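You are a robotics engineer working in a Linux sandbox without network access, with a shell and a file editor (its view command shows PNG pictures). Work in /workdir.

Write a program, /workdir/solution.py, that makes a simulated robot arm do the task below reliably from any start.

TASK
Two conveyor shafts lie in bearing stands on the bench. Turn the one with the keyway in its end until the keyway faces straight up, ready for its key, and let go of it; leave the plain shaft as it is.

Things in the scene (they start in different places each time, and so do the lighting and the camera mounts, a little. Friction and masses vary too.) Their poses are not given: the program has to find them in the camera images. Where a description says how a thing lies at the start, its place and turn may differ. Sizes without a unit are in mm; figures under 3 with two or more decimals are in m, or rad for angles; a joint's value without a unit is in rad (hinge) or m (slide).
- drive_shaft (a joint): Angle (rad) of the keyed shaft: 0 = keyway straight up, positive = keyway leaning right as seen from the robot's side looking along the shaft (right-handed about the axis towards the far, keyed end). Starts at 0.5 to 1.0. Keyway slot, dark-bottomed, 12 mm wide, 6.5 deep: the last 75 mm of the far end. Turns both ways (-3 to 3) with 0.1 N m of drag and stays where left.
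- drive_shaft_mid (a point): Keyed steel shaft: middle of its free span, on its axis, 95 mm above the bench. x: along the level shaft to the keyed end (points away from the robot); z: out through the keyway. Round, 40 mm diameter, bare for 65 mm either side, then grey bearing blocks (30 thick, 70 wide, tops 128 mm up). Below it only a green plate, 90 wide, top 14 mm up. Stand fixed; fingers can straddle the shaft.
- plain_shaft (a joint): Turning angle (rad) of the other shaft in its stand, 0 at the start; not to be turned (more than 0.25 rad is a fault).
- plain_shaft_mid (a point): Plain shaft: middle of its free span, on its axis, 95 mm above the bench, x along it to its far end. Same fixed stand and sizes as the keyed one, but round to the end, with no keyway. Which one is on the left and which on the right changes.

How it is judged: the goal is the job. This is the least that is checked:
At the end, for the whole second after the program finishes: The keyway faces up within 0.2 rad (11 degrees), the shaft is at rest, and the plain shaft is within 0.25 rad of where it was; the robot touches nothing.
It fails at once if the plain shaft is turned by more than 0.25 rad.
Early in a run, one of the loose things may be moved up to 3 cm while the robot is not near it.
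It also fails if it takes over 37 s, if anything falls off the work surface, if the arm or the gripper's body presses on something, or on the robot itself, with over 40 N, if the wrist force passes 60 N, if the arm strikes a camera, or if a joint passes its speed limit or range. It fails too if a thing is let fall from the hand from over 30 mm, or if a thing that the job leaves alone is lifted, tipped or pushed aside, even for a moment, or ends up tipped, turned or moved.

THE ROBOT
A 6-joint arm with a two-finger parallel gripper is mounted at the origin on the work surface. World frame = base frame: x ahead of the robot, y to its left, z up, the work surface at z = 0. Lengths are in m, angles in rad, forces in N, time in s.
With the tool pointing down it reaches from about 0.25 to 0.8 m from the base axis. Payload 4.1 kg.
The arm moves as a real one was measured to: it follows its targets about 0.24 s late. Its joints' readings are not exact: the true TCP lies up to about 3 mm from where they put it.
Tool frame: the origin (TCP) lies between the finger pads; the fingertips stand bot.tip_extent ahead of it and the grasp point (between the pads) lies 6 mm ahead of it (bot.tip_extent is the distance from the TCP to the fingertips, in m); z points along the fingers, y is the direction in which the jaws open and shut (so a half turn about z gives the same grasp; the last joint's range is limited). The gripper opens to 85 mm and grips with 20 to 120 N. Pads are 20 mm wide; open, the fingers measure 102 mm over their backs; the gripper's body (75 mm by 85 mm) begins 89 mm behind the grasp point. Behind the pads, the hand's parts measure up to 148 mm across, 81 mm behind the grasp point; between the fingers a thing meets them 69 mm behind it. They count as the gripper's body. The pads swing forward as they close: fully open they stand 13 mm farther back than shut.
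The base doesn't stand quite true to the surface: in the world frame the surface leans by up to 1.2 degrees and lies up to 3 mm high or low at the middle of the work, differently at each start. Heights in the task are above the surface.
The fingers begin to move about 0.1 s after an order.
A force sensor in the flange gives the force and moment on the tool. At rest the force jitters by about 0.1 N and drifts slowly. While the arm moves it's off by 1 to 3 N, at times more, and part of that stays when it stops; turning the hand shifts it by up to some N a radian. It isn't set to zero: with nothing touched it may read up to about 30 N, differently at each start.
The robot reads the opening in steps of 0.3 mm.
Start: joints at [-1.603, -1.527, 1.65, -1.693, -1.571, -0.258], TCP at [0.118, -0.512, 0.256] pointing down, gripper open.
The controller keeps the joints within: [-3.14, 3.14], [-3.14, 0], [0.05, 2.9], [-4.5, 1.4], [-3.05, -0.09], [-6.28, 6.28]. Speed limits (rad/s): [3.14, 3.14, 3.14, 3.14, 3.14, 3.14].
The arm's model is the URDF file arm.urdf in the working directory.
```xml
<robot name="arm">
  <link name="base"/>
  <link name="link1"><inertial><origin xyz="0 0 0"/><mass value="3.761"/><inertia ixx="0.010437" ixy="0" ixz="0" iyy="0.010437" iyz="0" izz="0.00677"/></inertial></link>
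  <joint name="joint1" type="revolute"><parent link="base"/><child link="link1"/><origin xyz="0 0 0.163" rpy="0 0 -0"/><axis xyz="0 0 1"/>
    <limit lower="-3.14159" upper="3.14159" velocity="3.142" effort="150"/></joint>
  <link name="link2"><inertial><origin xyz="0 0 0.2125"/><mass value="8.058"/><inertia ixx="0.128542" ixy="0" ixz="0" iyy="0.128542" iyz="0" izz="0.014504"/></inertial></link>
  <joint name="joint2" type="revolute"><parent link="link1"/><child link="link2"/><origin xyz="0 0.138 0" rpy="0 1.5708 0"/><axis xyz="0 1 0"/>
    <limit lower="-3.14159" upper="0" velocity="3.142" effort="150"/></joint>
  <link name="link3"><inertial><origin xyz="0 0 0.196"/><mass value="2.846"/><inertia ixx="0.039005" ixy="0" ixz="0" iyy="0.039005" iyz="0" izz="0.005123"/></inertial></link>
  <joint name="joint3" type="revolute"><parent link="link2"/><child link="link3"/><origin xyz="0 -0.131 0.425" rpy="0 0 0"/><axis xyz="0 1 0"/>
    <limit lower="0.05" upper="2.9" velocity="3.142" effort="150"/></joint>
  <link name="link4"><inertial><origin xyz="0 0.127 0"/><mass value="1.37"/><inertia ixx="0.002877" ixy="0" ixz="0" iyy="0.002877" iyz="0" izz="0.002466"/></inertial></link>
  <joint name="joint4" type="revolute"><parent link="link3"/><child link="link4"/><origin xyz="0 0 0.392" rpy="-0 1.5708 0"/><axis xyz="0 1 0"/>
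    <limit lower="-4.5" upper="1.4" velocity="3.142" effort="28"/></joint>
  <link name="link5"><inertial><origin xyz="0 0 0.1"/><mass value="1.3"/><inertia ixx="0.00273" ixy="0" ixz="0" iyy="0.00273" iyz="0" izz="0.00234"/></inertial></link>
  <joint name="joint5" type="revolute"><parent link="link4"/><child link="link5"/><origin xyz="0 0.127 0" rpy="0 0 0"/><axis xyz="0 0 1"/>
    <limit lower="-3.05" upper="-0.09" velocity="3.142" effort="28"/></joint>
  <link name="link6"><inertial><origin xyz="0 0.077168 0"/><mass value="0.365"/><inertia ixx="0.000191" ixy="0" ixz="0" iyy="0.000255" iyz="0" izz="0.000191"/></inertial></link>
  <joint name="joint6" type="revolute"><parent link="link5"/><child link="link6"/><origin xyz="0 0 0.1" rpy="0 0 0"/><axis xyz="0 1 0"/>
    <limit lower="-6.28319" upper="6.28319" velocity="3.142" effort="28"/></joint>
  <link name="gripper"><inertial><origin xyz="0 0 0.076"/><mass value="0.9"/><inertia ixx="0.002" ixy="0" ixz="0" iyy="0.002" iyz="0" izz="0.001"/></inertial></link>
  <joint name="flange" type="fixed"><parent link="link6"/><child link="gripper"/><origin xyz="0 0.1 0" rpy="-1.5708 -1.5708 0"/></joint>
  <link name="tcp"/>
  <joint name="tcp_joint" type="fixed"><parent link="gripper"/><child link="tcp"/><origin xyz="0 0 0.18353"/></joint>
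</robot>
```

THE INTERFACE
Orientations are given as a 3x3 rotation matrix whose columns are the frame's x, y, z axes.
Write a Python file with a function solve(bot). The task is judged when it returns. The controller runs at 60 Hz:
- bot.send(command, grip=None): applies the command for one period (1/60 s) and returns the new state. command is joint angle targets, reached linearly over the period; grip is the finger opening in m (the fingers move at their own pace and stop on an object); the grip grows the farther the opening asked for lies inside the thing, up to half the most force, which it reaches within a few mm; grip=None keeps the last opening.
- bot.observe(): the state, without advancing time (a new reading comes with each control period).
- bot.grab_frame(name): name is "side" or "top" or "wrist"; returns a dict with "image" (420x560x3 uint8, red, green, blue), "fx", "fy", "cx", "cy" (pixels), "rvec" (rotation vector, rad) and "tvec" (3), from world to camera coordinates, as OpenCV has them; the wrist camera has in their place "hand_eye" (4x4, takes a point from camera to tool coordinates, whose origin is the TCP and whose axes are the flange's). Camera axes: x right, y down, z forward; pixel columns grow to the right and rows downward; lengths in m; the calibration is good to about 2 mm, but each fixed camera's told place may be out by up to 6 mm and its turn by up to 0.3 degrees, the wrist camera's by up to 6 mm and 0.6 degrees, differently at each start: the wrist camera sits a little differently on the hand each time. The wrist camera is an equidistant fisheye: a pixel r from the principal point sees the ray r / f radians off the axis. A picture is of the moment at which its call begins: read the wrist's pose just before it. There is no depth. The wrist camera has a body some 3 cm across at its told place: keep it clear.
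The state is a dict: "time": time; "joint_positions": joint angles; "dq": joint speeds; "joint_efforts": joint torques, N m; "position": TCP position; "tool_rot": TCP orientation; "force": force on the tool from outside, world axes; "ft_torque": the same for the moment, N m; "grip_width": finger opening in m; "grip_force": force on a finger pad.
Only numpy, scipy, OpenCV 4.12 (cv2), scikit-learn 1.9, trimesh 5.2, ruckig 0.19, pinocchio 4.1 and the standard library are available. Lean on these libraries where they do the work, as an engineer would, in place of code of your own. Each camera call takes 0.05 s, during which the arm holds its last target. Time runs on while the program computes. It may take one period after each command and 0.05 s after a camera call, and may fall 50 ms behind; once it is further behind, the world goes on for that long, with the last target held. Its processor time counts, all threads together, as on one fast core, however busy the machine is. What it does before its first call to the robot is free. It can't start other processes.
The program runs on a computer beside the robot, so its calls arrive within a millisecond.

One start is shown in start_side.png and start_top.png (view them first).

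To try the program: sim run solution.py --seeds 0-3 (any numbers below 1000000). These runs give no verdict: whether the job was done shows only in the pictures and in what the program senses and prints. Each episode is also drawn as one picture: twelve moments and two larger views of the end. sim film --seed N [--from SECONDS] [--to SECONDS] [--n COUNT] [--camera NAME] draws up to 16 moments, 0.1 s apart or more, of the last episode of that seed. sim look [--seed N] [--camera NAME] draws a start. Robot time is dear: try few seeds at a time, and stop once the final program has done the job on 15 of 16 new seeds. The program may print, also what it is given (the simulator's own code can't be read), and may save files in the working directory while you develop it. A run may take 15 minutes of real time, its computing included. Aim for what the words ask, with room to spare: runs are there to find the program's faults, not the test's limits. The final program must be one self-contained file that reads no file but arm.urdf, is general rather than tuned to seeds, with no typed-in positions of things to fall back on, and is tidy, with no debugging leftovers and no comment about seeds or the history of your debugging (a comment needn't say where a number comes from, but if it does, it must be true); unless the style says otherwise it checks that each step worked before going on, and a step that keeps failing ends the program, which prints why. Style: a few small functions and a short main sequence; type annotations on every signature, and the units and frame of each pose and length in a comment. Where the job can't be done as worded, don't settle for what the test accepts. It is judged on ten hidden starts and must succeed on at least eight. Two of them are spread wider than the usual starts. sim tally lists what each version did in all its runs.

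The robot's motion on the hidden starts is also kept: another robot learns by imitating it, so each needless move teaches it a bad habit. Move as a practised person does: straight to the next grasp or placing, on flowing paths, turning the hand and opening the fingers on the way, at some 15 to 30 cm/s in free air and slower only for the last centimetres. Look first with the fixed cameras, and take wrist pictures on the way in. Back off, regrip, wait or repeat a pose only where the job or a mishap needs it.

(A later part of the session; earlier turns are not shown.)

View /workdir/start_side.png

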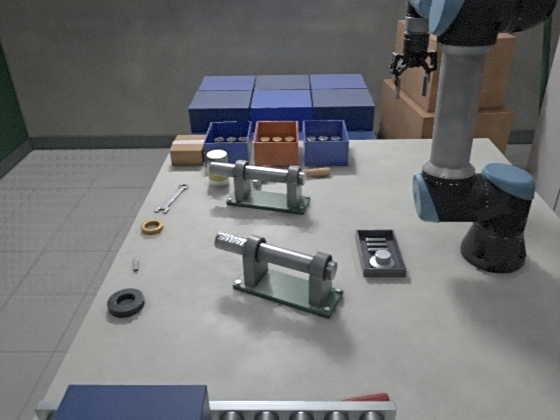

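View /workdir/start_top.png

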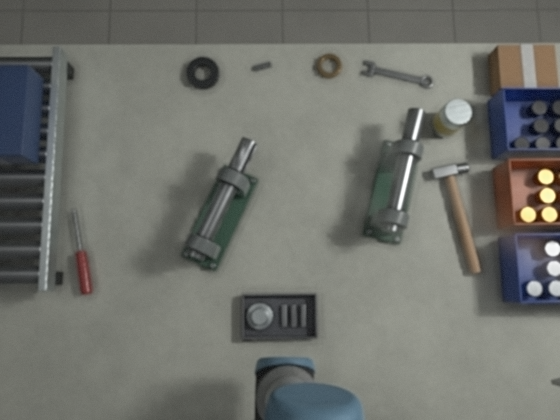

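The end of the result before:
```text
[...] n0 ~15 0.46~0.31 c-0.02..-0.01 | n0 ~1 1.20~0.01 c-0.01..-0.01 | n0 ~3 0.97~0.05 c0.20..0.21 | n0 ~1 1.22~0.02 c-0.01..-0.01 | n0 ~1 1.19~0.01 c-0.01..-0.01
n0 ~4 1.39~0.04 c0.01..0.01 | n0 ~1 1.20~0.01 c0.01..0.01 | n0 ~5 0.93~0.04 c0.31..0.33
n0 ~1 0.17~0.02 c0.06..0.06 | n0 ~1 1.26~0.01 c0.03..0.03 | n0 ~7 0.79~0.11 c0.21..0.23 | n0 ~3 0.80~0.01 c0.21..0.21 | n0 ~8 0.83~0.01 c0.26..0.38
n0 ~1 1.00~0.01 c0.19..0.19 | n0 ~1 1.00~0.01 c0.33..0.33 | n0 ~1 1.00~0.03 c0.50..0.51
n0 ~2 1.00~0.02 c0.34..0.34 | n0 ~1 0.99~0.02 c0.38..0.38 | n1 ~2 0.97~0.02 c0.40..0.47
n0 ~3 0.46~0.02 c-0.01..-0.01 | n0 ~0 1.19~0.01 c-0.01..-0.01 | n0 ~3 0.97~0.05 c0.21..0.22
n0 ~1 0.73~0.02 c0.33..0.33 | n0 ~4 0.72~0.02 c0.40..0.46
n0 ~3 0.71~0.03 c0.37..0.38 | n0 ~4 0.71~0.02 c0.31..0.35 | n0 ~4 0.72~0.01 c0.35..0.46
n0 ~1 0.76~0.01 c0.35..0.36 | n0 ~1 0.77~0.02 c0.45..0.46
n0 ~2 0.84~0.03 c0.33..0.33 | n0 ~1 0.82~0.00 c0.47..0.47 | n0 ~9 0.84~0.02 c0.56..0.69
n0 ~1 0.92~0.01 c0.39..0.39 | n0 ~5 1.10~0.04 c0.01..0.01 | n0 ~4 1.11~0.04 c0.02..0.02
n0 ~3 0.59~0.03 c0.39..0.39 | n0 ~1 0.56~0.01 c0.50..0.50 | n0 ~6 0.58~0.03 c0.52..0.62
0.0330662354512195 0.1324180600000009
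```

```bash
cd /workdir; sed -n '1,125p' solution.py; sed -n '/^@dataclass$/,$p' solution.py | sed -n '/class Sighting/,$p'; awk 'length>115{print FNR": "length}' solution.py
```

```bash
cd /workdir; (sim run solution.py --seeds 24; sim run solution.py --seeds 100-107) | sed 's/peaks.*limit)//' | grep -v printed
```

```text
"""Turn the keyed conveyor shaft until its keyway faces up.

Units are m, rad, s and N. A pose is a 4x4 matrix, in the world frame unless said otherwise.
Stand frame: origin on the shaft's axis at mid-span, x towards the far end, y left, z up.
A roll is an angle about the stand's x axis: 0 is straight up, positive leans right.
"""
from dataclasses import dataclass
from functools import cached_property
from itertools import product
from typing import Any, Callable, Iterator, Optional

import cv2
import numpy as np
import pinocchio as pin
import ruckig
from scipy.interpolate import BPoly
from scipy.ndimage import gaussian_filter1d, maximum_filter1d

Array = np.ndarray
Outline = Callable[["View", Array], tuple[Array, Array]]
cv2.setNumThreads(1)

# The stand (m, stand frame).
AXIS_HEIGHT = 0.095  # above the bench
SHAFT_RADIUS, SHAFT_NEAR, SHAFT_FAR = 0.020, -0.110, 0.175
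BLOCK_INNER, BLOCK_OUTER, BLOCK_HALF_WIDTH, BLOCK_RADIUS = 0.065, 0.095, 0.035, 0.033
PLATE_HALF_LENGTH, PLATE_HALF_WIDTH, PLATE_TOP = 0.120, 0.045, -0.081
KEYWAY_WIDTH, KEYWAY_DEPTH, KEYWAY_START = 0.012, 0.0065, 0.100

# The hand (m, tool frame).
PAD_GAP, PAD_TIP, PAD_HALF_WIDTH = 0.087, 0.010, 0.010  # the open pads, as the wrist camera sees them
OPEN, CLEAR_OPENING, GRIP_OPENING = 0.085, 0.066, 0.038
HAND_ROOM = 0.125  # from the hand's centre line to the other shaft's axis
GRASP_DEPTH = 0.003  # the held shaft's axis lies this far ahead of the TCP

# Seeing. A spread is a pose's uncertainty: shifts (m) and turns (rad) in the body's own frame.
SPREAD_ON_BENCH = np.array([5, 5, 1, 3, 3, 30]) / 1000
SPREAD_IN_HEIGHT = np.array([3, 3, 6, 5, 5, 20]) / 1000
SPREAD_WRIST = np.array([5, 5, 5, 8, 8, 15]) / 1000
SPREAD_MOUNT = np.array([4, 4, 4, 5, 5, 5]) / 1000
MIN_FIT, MIN_WRIST_FIT, GOOD_FIT = 0.35, 0.6, 0.8  # share of a stand's outline that lies on edges
MIN_CONTRAST = 0.12  # step in log brightness at the keyway's edges
FIRST_LOOK, DECIDE_WITHIN, COMMIT_WITHIN, LAST_LOOK = 0.25, 0.19, 0.09, 0.05  # m from the TCP to the grasp
LOOK_SPACING = 0.08  # m

# Moving.
PERIOD = 1 / 60  # s
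SPEED, ACCELERATION, RETREAT = 0.28, 0.5, 0.08  # m/s, m/s^2, m back along the fingers
TURN_SPEED, TURN_ACCELERATION = 0.6, 2.0  # rad/s, rad/s^2
OVERTURN = 1.05  # the hand's turn over the shaft's: the pads creep
USUAL_LEAN, MAX_LEAN = 0.62, 0.8  # the hand's roll (rad) at the grasp, and at most
MAX_SLANT = 0.25  # rad between the hand and the keyway, so that the camera sees into it
GIVE = 0.0002  # m/s per N of load beyond FREE_LOAD
FREE_LOAD, BUMP_LOAD, MAX_LOAD, MIN_GRIP = 3.0, 20.0, 45.0, 10.0  # N
AIM_TOLERANCE, DONE_TOLERANCE = 0.07, 0.12  # rad: to let go, and to finish
TRIES = 3


class Failure(Exception):
    """A step did not work."""


# ---------------------------------------------------------------- geometry and pictures

def pose(position: Any = (0, 0, 0), turn: Any = (0, 0, 0)) -> Array:
    """Pose from a position (m) and a rotation vector (rad)."""
    return pin.SE3(pin.exp3(np.array(turn, float)), np.array(position, float)).homogeneous


def moved(transform: Array, points: Array) -> Array:
    """Points (..., 3; m) taken from a pose's own frame to its parent frame."""
    return points @ transform[:3, :3].T + transform[:3, 3]


def apart(a: Array, b: Array) -> float:
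    """Distance (m) between the origins of two poses."""
    return float(np.linalg.norm((a - b)[:3, 3]))


@dataclass
class View:
    """A picture, the pose of its camera, and the fingers' opening (m) at the time."""
    frame: dict
    camera: Array
    opening: float = OPEN

    def pixels(self, points: Array) -> Array:
        """Column and row (px) of points (..., 3; m, world)."""
        p, f = moved(np.linalg.inv(self.camera), points), self.frame
        off_axis = np.hypot(p[..., :1], p[..., 1:2]) + 1e-12
        scale = np.arctan2(off_axis, p[..., 2:]) / off_axis if "hand_eye" in f else 1 / p[..., 2:]
        return p[..., :2] * scale * (f["fx"], f["fy"]) + (f["cx"], f["cy"])

    def behind_hand(self, points: Array) -> Array:
        """Which points (n, 3; m, world) the fingers or their links may cover."""
        if "hand_eye" not in self.frame:
            return np.zeros(len(points), bool)
        mount = np.array(self.frame["hand_eye"])
        rays = moved(np.linalg.inv(self.camera), points) @ mount[:3, :3].T
        x, y, _ = (mount[:3, 3] + rays * (PAD_TIP - mount[2, 3]) / rays[:, 2:]).T  # m, tool frame
        return (x < -0.04) | ((x < 0.02) & (abs(y) > self.opening / 2 - 0.006))

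    def eye(self, body: Array) -> Array:
        """The camera's place (m) in the frame of a body with this pose."""
        return moved(np.linalg.inv(body), self.camera[:3, 3])

    @cached_property
    def tones(self) -> Array:
        """Two channels, log brightness and log greenness, in which the light level cancels."""
        logs = cv2.log(cv2.GaussianBlur(self.frame["image"].astype(np.float32), (0, 0), 0.7) + 20)
        return cv2.transform(logs, np.array([[1 / 3, 1 / 3, 1 / 3], [-1.5, 2.5, -1]]))


def sample(image: Array, pixels: Array) -> Array:
    """A float image's values at a grid of pixels (n, m, 2); NaN outside it."""
    if not pixels.size:
        return np.zeros(pixels.shape[:2] + image.shape[2:])
    return cv2.remap(image, pixels.astype(np.float32), None, cv2.INTER_LINEAR, borderValue=(np.nan,) * 2)


def fixed_view(frame: dict) -> View:
    """The view of a fixed camera."""
    return View(frame, np.linalg.inv(pose(frame["tvec"], frame["rvec"])))


class Sighting:
    """A stand's pose, and the roll (rad) and contrast of what looks most like a keyway on its shaft."""
    stand: Array
    keyway: float = 0.0
    contrast: float = 0.0

    @property
    def keyed(self) -> bool:
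        """Whether a keyway was clearly seen."""
        return self.contrast > MIN_CONTRAST


def calibrate_wrist(frame: dict) -> Array:
    """The wrist camera's pose in the tool frame, corrected by where it sees the open pads."""
    view = View(frame, np.array(frame["hand_eye"]))
    for x, y in product((0, -0.004, 0.004), repeat=2):  # m, tool frame
        tool, share = fit_outline([view], pad_outline, pose((x, y, 0.002)), SPREAD_MOUNT, (6, 4, 3, 2))
        if share > 0.85:
            return np.linalg.inv(tool) @ view.camera
    print("The pads are not clear in the wrist picture; using the camera's told pose.")
    return view.camera


def sight(view: View, stand: Array, slack: float = 0.004) -> Sighting:
    """Look for the keyway in a wrist picture of a stand whose pose is known to within slack (m)."""
    return Sighting(stand, *find_keyway(view, centre_on_shaft(view, stand, slack)))


def locate(view: View, guess: Array) -> Optional[Array]:
    """A stand's pose from a wrist picture that shows most of it; None if its outline won't fit."""
    across = on_cylinder(0, bearing(view.eye(guess))[0] + np.pi / 2, 0.009)  # m, stand frame
    fits = []
    for start in [centre_on_shaft(view, guess, 0.022)] + [guess @ pose(n * across) for n in (0, 1, -1, 2, -2)]:
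        rough, _ = fit_outline([view], stand_outline, start, SPREAD_WRIST, (10, 7, 5))
        fits.append(fit_outline([view], stand_outline, rough, SPREAD_WRIST, (4, 3, 2)))
        if fits[-1][1] > GOOD_FIT:
            break
    stand, share = max(fits, key=lambda fit: fit[1])
    return stand if share > MIN_WRIST_FIT else None


def shows_end(view: View, stand: Array, lean: float) -> bool:
    """Whether a view takes in the shaft's far end, from about the roll lean (rad)."""
    pixels = view.pixels(moved(stand, on_cylinder(KEYWAY_START + 0.03, lean + np.arange(-1, 2), SHAFT_RADIUS)))
    inside = (pixels > 0) & (pixels < view.frame["image"].shape[1::-1])
    return bool(inside.all() and -0.15 < bearing(view.eye(stand))[0] - lean < 0.4)


# ---------------------------------------------------------------- moving

class Arm:
    """Sends TCP poses to the robot; keeps the last target and the last state."""

    def __init__(self, bot: Any) -> None:
        self.model = pin.buildModelFromUrdf("arm.urdf")
        self.data, self.tcp_id = self.model.createData(), self.model.getFrameId("tcp")
        self.bot, self.state = bot, bot.observe()
        self.joints, self.target = np.array(self.state["joint_positions"]), self.tcp()
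        self.velocity = np.zeros(3)  # of the target; m/s, world
        self.frame = bot.grab_frame("wrist")
        self.hand_eye = calibrate_wrist(self.frame)  # the camera's pose in the tool frame

    def view(self) -> View:
        """The wrist camera as it stands now, with its last picture."""
        return View(self.frame, self.tcp() @ self.hand_eye, self.state["grip_width"])

    def look(self) -> View:
        """Take a wrist picture."""
        self.state = self.bot.observe()
        self.frame = self.bot.grab_frame("wrist")
        return self.view()

    def tcp(self) -> Array:
        """The measured TCP pose."""
        return pin.SE3(np.array(self.state["tool_rot"]), np.array(self.state["position"])).homogeneous

    def send(self, target: Array, grip: Optional[float] = None) -> None:
        """Head for a TCP pose near the last one for one period; grip is the opening (m)."""
        joints = self.joints.copy()
        for _ in range(3):
            jacobian = pin.computeFrameJacobian(self.model, self.data, joints, self.tcp_id)
            pin.framesForwardKinematics(self.model, self.data, joints)
            error = pin.log6(self.data.oMf[self.tcp_id].actInv(pin.SE3(target))).vector
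            joints += np.linalg.solve(jacobian, error)
        if np.any(abs(joints - self.joints) > 0.9 * PERIOD * self.model.velocityLimit) or np.any(
                (joints < self.model.lowerPositionLimit) | (joints > self.model.upperPositionLimit)):
            raise Failure("the path is beyond the arm's range or speed")
        self.velocity = (target - self.target)[:3, 3] / PERIOD
        self.joints, self.target, self.state = joints, target, self.bot.send(joints, grip)


def grasp_pose(stand: Array, roll: float) -> Array:
    """TCP pose astride mid-span, camera towards the far end, leaning by roll (rad)."""
    return stand @ pose(turn=(roll, 0, 0)) @ pose((0, 0, GRASP_DEPTH), (np.pi, 0, 0))


def lean_range(stand: Array, stands: list[Array]) -> tuple[float, float]:
    """The least and greatest roll (rad) at which the hand on a shaft clears the other stand."""
    room = {-1: np.inf, 1: np.inf}  # m to the other shaft's axis, on the left and on the right
    for other in stands:
        if apart(other, stand) > PLATE_HALF_WIDTH:
            for x, y, _ in moved(np.linalg.inv(stand) @ other, line((SHAFT_NEAR, 0, 0), (SHAFT_FAR, 0, 0))):
                if abs(x) < BLOCK_OUTER:
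                    side = 1 if y < 0 else -1
                    room[side] = min(room[side], abs(y))
    left, right = (min(MAX_LEAN, np.arccos(min(0.93, HAND_ROOM / room[side]))) for side in (-1, 1))
    return -left, right


def ramp(distance: float, speed: float, acceleration: float) -> Array:
    """Progress (m or rad) at each period of a jerk-limited move that ends at rest."""
    request, path = ruckig.InputParameter(1), ruckig.Trajectory(1)
    request.target_position, request.max_velocity = [distance], [speed]
    request.max_acceleration, request.max_jerk = [acceleration], [5 * acceleration]
    ruckig.Ruckig(1).calculate(request, path)
    times = np.arange(PERIOD, path.duration + 1.5 * PERIOD, PERIOD)
    return np.array([path.at_time(min(t, path.duration))[0][0] for t in times])


def blend(start: Array, end: Array, share: float) -> Array:
    """The pose a share of the way from start to end."""
    between = pose(turn=share * pin.log3(end[:3, :3] @ start[:3, :3].T)) @ start
    between[:3, 3] = start[:3, 3] + share * (end - start)[:3, 3]
    return between


def swoop(start: Array, velocity: Array, goal: Array) -> Iterator[Array]:
    """TCP poses, one a period, on a curve that leaves at a velocity (m/s, world), passes
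    over the stands and comes in along the fingers."""
    fade = 0.12  # s, time constant in which the first velocity dies away
    a, b, back = start[:3, 3] + fade * velocity, goal[:3, 3], -goal[:3, 2]
    via = (a + b) / 2
    via[:2] *= max(1, 0.45 / np.linalg.norm(via[:2]))  # at least this far (m) from the base axis
    via[2] = b[2] + 0.17  # m, clear of the bearing blocks
    out = a - start[:3, 2] * max(0, via[2] - a[2])
    knots = [a, out, via, b + 0.19 * back, b + 0.14 * back, b]  # m, world
    curve, u = BPoly(np.array(knots)[:, None], [0, 1]), np.linspace(0, 1, 600)
    arc = np.r_[0, np.linalg.norm(np.diff(curve(u), axis=0), axis=1).cumsum()]
    progress = ramp(arc[-1], SPEED, ACCELERATION)
    for n, position in enumerate(curve(np.interp(progress, arc, u))):
        step = blend(start, goal, np.sin(np.pi / 2 * min(1, progress[n] / (0.88 * arc[-1]))) ** 2)
        step[:3, 3] = position - fade * velocity * np.exp(-(n + 1) * PERIOD / fade)
        yield step


class Hold:
    """The hand on the shaft: rolls about its axis, and gives way to forces from the fixed stand."""

    def __init__(self, arm: Arm) -> None:
        self.arm, self.unloaded = arm, np.array(arm.state["force"])  # N, world
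        self.load = np.zeros(3)  # smoothed; N, world

    def step(self, roll: float = 0.0, grip: Optional[float] = None) -> None:
        """Roll on by roll (rad) in one period; grip is the opening (m)."""
        self.load += 0.3 * (self.arm.state["force"] - self.unloaded - self.load)
        size = np.linalg.norm(self.load)
        if size > MAX_LOAD:
            raise Failure(f"the shaft pushes back with {size:.0f} N")
        give = self.load * max(0, 1 - FREE_LOAD / (size + 1e-9)) * GIVE * PERIOD
        about_axis = pose((0, 0, GRASP_DEPTH), (roll, 0, 0)) @ pose((0, 0, -GRASP_DEPTH))
        self.arm.send(pose(give) @ self.arm.target @ about_axis, grip)

    def until(self, done: Callable[[], bool], complaint: str, grip: Optional[float] = None) -> None:
        """Stay in place until done, for two seconds at most."""
        for _ in range(round(2 / PERIOD)):
            if done():
                return
            self.step(grip=grip)
        raise Failure(complaint)


# ---------------------------------------------------------------- the job

def survey(arm: Arm) -> list[Array]:
    """The stands' poses, the likelier keyed one first; in doubt, the nearer one."""
    top, side = (fixed_view(arm.bot.grab_frame(name)) for name in ("top", "side"))
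    stands = find_stands(top, side)
    if not stands:
        raise Failure("the fixed cameras show no bearing stand")
    return sorted(stands, key=lambda stand: 0.5 * apart(stand, arm.target) - keyway_hint(top, stand))


def approach(arm: Arm, stand: Array, lean: float, leans: tuple[float, float]) -> Optional[Sighting]:
    """Bring the open fingers astride a shaft, steering by wrist pictures on the way.
    The hand leans by about lean, within leans (rad).
    Breaks off above the shaft, and returns None, if it shows no keyway."""
    lean, next_look, contrasts = np.clip(lean, *leans), FIRST_LOOK, []
    planned = goal = eased = aim = grasp_pose(stand, lean)
    found, unloaded = None, np.array(arm.state["force"])
    for step in swoop(arm.target, arm.velocity, planned):
        eased = blend(eased, goal, 0.2)
        aim = blend(aim, eased, 0.2)
        arm.send(step @ np.linalg.inv(planned) @ aim, CLEAR_OPENING if found else None)
        if np.linalg.norm(arm.state["force"] - unloaded) > BUMP_LOAD:
            raise Failure("the hand met something on its way to the shaft")
        to_go = apart(arm.tcp(), goal)
        if not (LAST_LOOK < to_go < next_look and shows_end(arm.view(), stand, lean)):
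            continue
        view = arm.look()
        located = locate(view, stand)
        if located is None:
            next_look = to_go - LOOK_SPACING / 2
            if not found and next_look < COMMIT_WITHIN:
                return None
            continue
        stand, seen, next_look = located, sight(view, located, 0.002), to_go - LOOK_SPACING
        contrasts.append(seen.contrast)
        if seen.keyed:
            found = seen
            lean = np.clip(np.clip(lean, seen.keyway - MAX_SLANT, seen.keyway + MAX_SLANT), *leans)
        elif to_go < DECIDE_WITHIN and np.mean(contrasts) < MIN_CONTRAST:
            return None
        goal = grasp_pose(stand, lean)
    return found


def reach_keyed_shaft(arm: Arm, stands: list[Array], lean: float) -> Sighting:
    """Approach the stands in turn, leaning by about lean (rad), until one shows a keyway."""
    for stand in stands + stands[:len(stands) - 1]:
        seen = approach(arm, stand, lean, lean_range(stand, stands))
        if seen:
            return seen
    raise Failure("the wrist camera finds no keyway")


def grip_shaft(arm: Arm) -> Hold:
    """Close the fingers on the shaft, slowing as they meet it."""
    hold, diameter = Hold(arm), 2 * SHAFT_RADIUS
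    for closed in ramp(CLEAR_OPENING - GRIP_OPENING, 0.08, 0.3):
        hold.step(grip=CLEAR_OPENING - closed)
        if arm.state["grip_width"] > diameter + 0.012:
            hold.unloaded += 0.3 * (arm.state["force"] - hold.unloaded)
    hold.until(lambda: arm.state["grip_force"] > MIN_GRIP and abs(arm.state["grip_width"] - diameter) < 0.004,
               "the fingers did not close on the shaft")
    return hold


def turn_up(arm: Arm, hold: Hold, seen: Sighting, leans: tuple[float, float]) -> None:
    """Roll the held shaft until the wrist camera sees the keyway up, keeping within leans (rad)."""
    for _ in range(TRIES):
        lean, _ = bearing(seen.stand[:3, :3].T @ -arm.target[:3, 2])
        turn = np.clip(lean - OVERTURN * seen.keyway, *leans) - lean
        if not seen.keyed or abs(turn) < AIM_TOLERANCE:
            return
        for roll in np.diff(ramp(turn, TURN_SPEED, TURN_ACCELERATION), prepend=0):
            hold.step(roll)
        hold.until(lambda: np.linalg.norm((arm.tcp() - arm.target)[:3, 2]) < 0.01, "the turn stalled")
        seen = sight(arm.look(), seen.stand)


def let_go(arm: Arm, hold: Hold, stand: Array) -> Sighting:
    """Open the fingers, draw back along them, and see how the shaft was left."""
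    hold.until(lambda: arm.state["grip_width"] > 2 * SHAFT_RADIUS + 0.012, "the fingers did not open",
               CLEAR_OPENING)
    start = arm.target
    for back in ramp(RETREAT, SPEED, 1.5 * ACCELERATION):
        arm.send(start @ pose((0, 0, -back)))
    return sight(arm.look(), stand)


def align_keyway(arm: Arm) -> float:
    """Do the job; returns the keyway's roll (rad) as last seen."""
    stands, lean = survey(arm), USUAL_LEAN
    for _ in range(TRIES):
        seen = reach_keyed_shaft(arm, stands, lean)
        hold = grip_shaft(arm)
        turn_up(arm, hold, seen, lean_range(seen.stand, stands))
        seen = let_go(arm, hold, seen.stand)
        if seen.keyed and abs(seen.keyway) < DONE_TOLERANCE:
            return seen.keyway
        stands, lean = sorted(stands, key=lambda stand: apart(stand, seen.stand)), seen.keyway
    raise Failure(f"the keyway is not seen facing up after {TRIES} tries")


def solve(bot: Any) -> None:
    """Turn the keyway up; on a failure, open the hand and say why."""
    arm = Arm(bot)
    try:
        print(f"Done: the keyway is {align_keyway(arm):+.3f} rad from straight up.")
    except Failure as failure:
        print(f"Stopped: {failure}.")
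        for _ in range(round(0.6 / PERIOD)):
            bot.send(arm.state["joint_positions"], OPEN)
211: 121
```

```text
seed 24: ran (9.22 s, 0.08 s of it while the program computed)
  : {'wrist_N': 13.69, 'joint_speed': 0.25}
    Done: the keyway is +0.001 rad from straight up.
seed 24 drawn, picture: /workdir/pics/film_61_24.png
1 run
seed 100: ran (10.01 s, 0.16 s of it while the program computed)
  : {'wrist_N': 11.14, 'joint_speed': 0.19}
    Done: the keyway is -0.023 rad from straight up.
seed 101: ran (8.14 s, 0.16 s of it while the program computed)
  : {'wrist_N': 9.97, 'joint_speed': 0.19}
    Done: the keyway is +0.053 rad from straight up.
seed 102: ran (9.51 s, 0.14 s of it while the program computed)
  : {'wrist_N': 24.47, 'joint_speed': 0.25}
    Done: the keyway is +0.039 rad from straight up.
seed 103: ran (8.65 s, 0.17 s of it while the program computed)
  : {'wrist_N': 10.75, 'joint_speed': 0.31}
    Done: the keyway is +0.016 rad from straight up.
seed 104: ran (10.22 s, 0.14 s of it while the program computed)
  : {'wrist_N': 22.19, 'joint_speed': 0.25}
    Done: the keyway is +0.001 rad from straight up.
seed 105: ran (9.69 s, 0.12 s of it while the program computed)
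  : {'wrist_N': 9.28, 'joint_speed': 0.19}
    Done: the keyway is +0.024 rad from straight up.
seed 106: ran (8.52 s, 0.07 s of it while the program computed)
  : {'wrist_N': 7.73, 'joint_speed': 0.16}
    Done: the keyway is +0.007 rad from straight up.
seed 107: ran (9.74 s, 0.09 s of it while the program computed)
  : {'wrist_N': 12.82, 'joint_speed': 0.24}
    Done: the keyway is +0.002 rad from straight up.
seed 100 drawn, picture: /workdir/pics/film_69_100.png
seed 101 drawn, picture: /workdir/pics/film_69_101.png
seed 102 drawn, picture: /workdir/pics/film_69_102.png
seed 103 drawn, picture: /workdir/pics/film_69_103.png
seed 104 drawn, picture: /workdir/pics/film_69_104.png
seed 105 drawn, picture: /workdir/pics/film_69_105.png
seed 106 drawn, picture: /workdir/pics/film_69_106.png
seed 107 drawn, picture: /workdir/pics/film_69_107.png
8 run
```

View /workdir/pics/film_69_102.png

```bash
cd /workdir; sim run solution.py --seeds 108-115 | sed 's/peaks.*limit)//' | grep -v printed; python -c "
import cv2;print(cv2.imread('pics/film_69_102.png').shape)"
```

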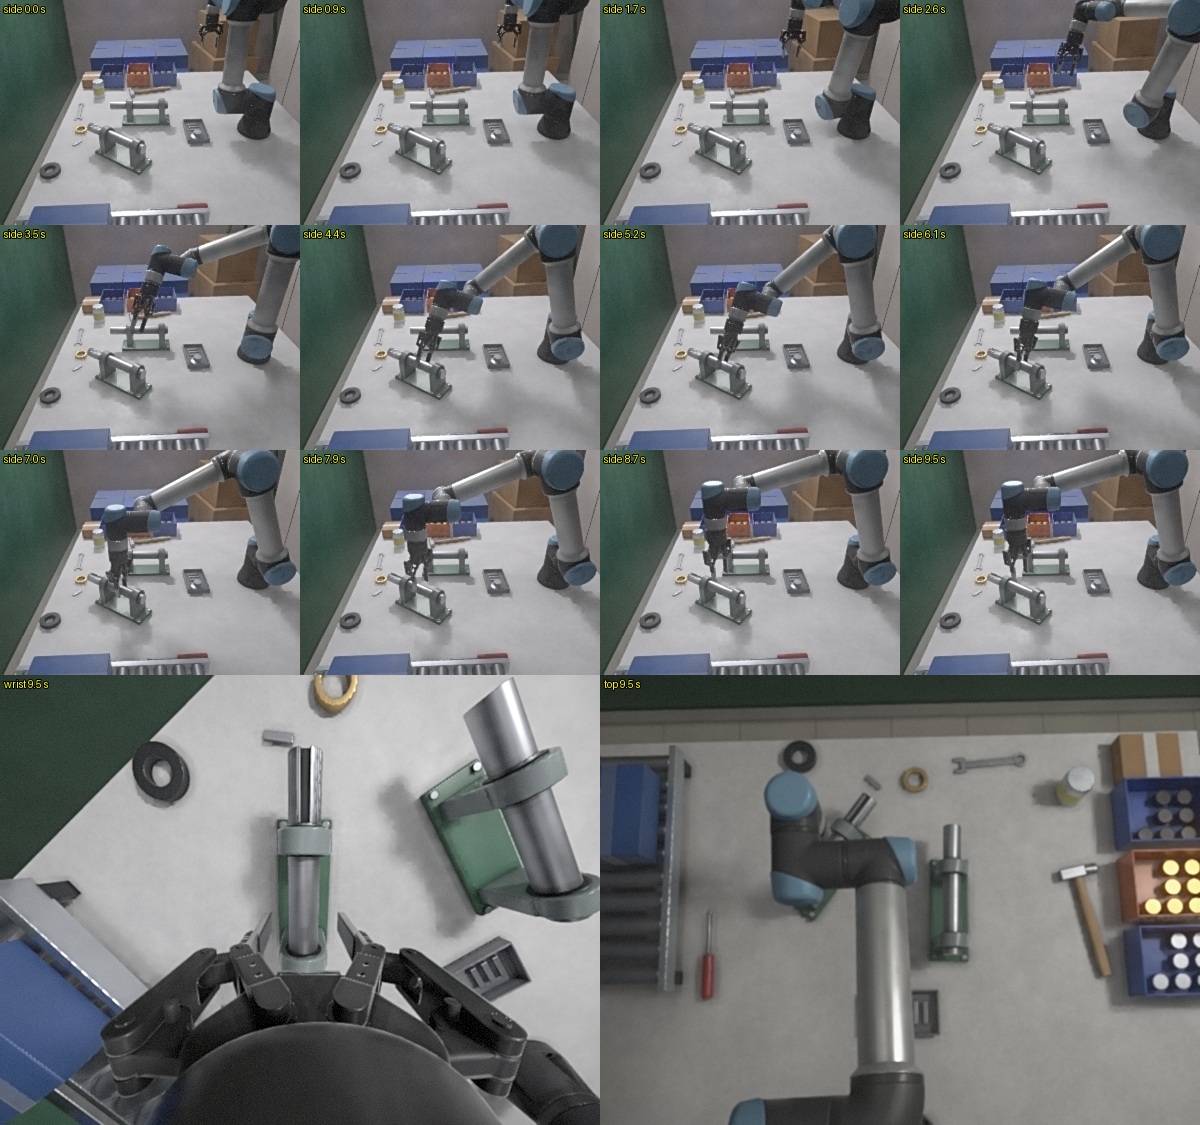

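```text
seed 108: ran (9.57 s, 0.08 s of it while the program computed)
  : {'wrist_N': 12.17, 'joint_speed': 0.22}
    Done: the keyway is +0.007 rad from straight up.
seed 109: ran (9.02 s, 0.1 s of it while the program computed)
  : {'wrist_N': 12.85, 'joint_speed': 0.19}
    Done: the keyway is -0.003 rad from straight up.
seed 110: ran (8.78 s, 0.1 s of it while the program computed)
  : {'wrist_N': 7.84, 'joint_speed': 0.2}
    Done: the keyway is +0.015 rad from straight up.
seed 111: ran (9.34 s, 0.09 s of it while the program computed)
  : {'wrist_N': 9.75, 'joint_speed': 0.18}
    Done: the keyway is +0.028 rad from straight up.
seed 112: ran (9.54 s, 0.11 s of it while the program computed)
  : {'wrist_N': 16.59, 'joint_speed': 0.29}
    Done: the keyway is +0.005 rad from straight up.
seed 113: ran (10.12 s, 0.08 s of it while the program computed)
  : {'wrist_N': 11.09, 'joint_speed': 0.18}
    Done: the keyway is -0.000 rad from straight up.
seed 114: ran (8.48 s, 0.1 s of it while the program computed)
  : {'wrist_N': 9.09, 'joint_speed': 0.18}
    Done: the keyway is -0.006 rad from straight up.
seed 115: ran (7.98 s, 0.08 s of it while the program computed)
  : {'wrist_N': 18.49, 'joint_speed': 0.35}
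    Done: the keyway is -0.003 rad from straight up.
seed 108 drawn, picture: /workdir/pics/film_77_108.png
seed 109 drawn, picture: /workdir/pics/film_77_109.png
seed 110 drawn, picture: /workdir/pics/film_77_110.png
seed 111 drawn, picture: /workdir/pics/film_77_111.png
seed 112 drawn, picture: /workdir/pics/film_77_112.png
seed 113 drawn, picture: /workdir/pics/film_77_113.png
seed 114 drawn, picture: /workdir/pics/film_77_114.png
seed 115 drawn, picture: /workdir/pics/film_77_115.png
8 run
(1125, 1200, 3)
```

```bash
cd /workdir; python - <<'E'
import cv2,glob,numpy as np
o=[]
for n in range(100,116):
    im=cv2.resize(cv2.imread(glob.glob(f'pics/film_*_{n}.png')[0])[725:985,230:380],None,fx=1.6,fy=1.6,interpolation=cv2.INTER_CUBIC);cv2.putText(im,str(n),(3,20),0,.6,(0,0,255),2);o.append(im)
cv2.imwrite('pics/ends.png',np.vstack([np.hstack(o[:8]),np.hstack(o[8:])]))
E
sim tally | tail -8; mkdir -p dev; mv data a.png b.png which $(ls *.py | grep -v '^solution.py$') dev/; rm -rf __pycache__; ls
```

View /workdir/pics/ends.png

```text
version 4, dev.py: 4 runs, on seeds 1-4; peak wrist force 37 N, highest fall 0 mm, largest shift of a thing to be left alone 0 mm
version 5, dev.py: 2 runs, on seeds 0-1; peak wrist force 21 N, highest fall 0 mm, largest shift of a thing to be left alone 0 mm
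version 6, wrong.py: 4 runs, on seeds 10-13; peak wrist force 32 N, highest fall 0 mm, largest shift of a thing to be left alone 0 mm
version 7, dev.py: 2 runs, on seeds 0,13; peak wrist force 28 N, highest fall 0 mm, largest shift of a thing to be left alone 0 mm
version 8, wrong.py: 3 runs, on seeds 11-13; peak wrist force 22 N, highest fall 0 mm, largest shift of a thing to be left alone 0 mm
version 9, dev.py: 7 runs, on seeds 0,20-25; peak wrist force 24 N, highest fall 0 mm, largest shift of a thing to be left alone 0 mm
version 10, wrong.py: 1 runs, on seeds 13; peak wrist force 21 N, highest fall 0 mm, largest shift of a thing to be left alone 0 mm
version 11, solution.py as it stands: 17 runs, on seeds 24,100-115; peak wrist force 24 N, highest fall 0 mm, largest shift of a thing to be left alone 0 mm
arm.urdf
dev
pics
solution.py
start_side.png
start_top.png
```

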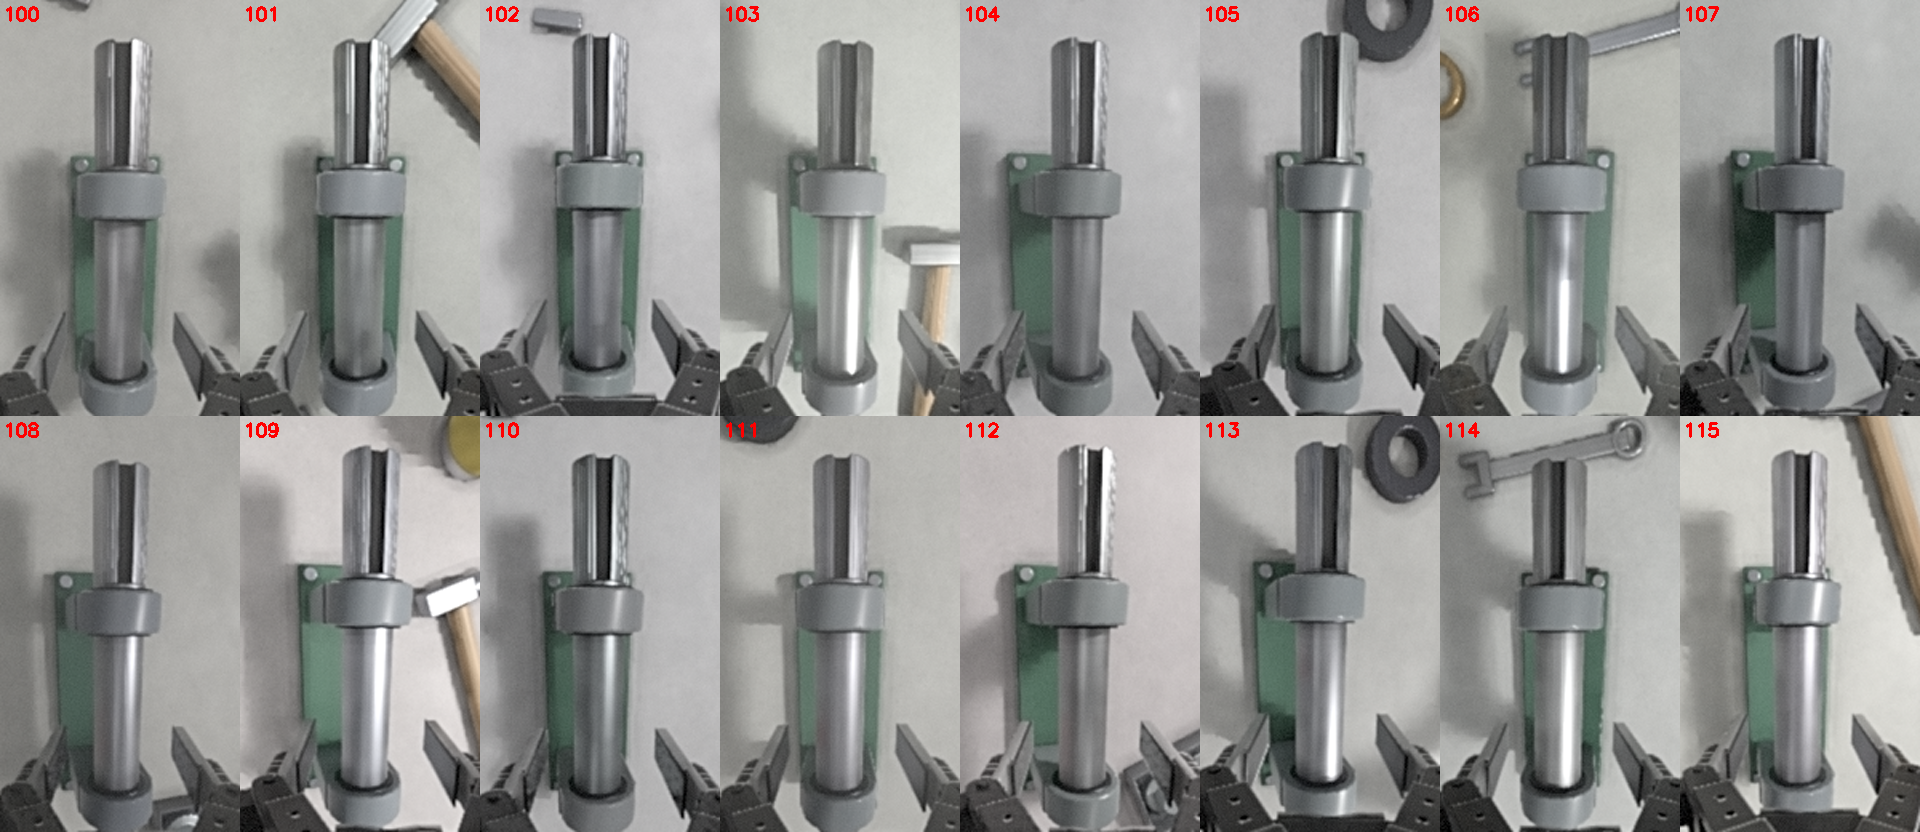

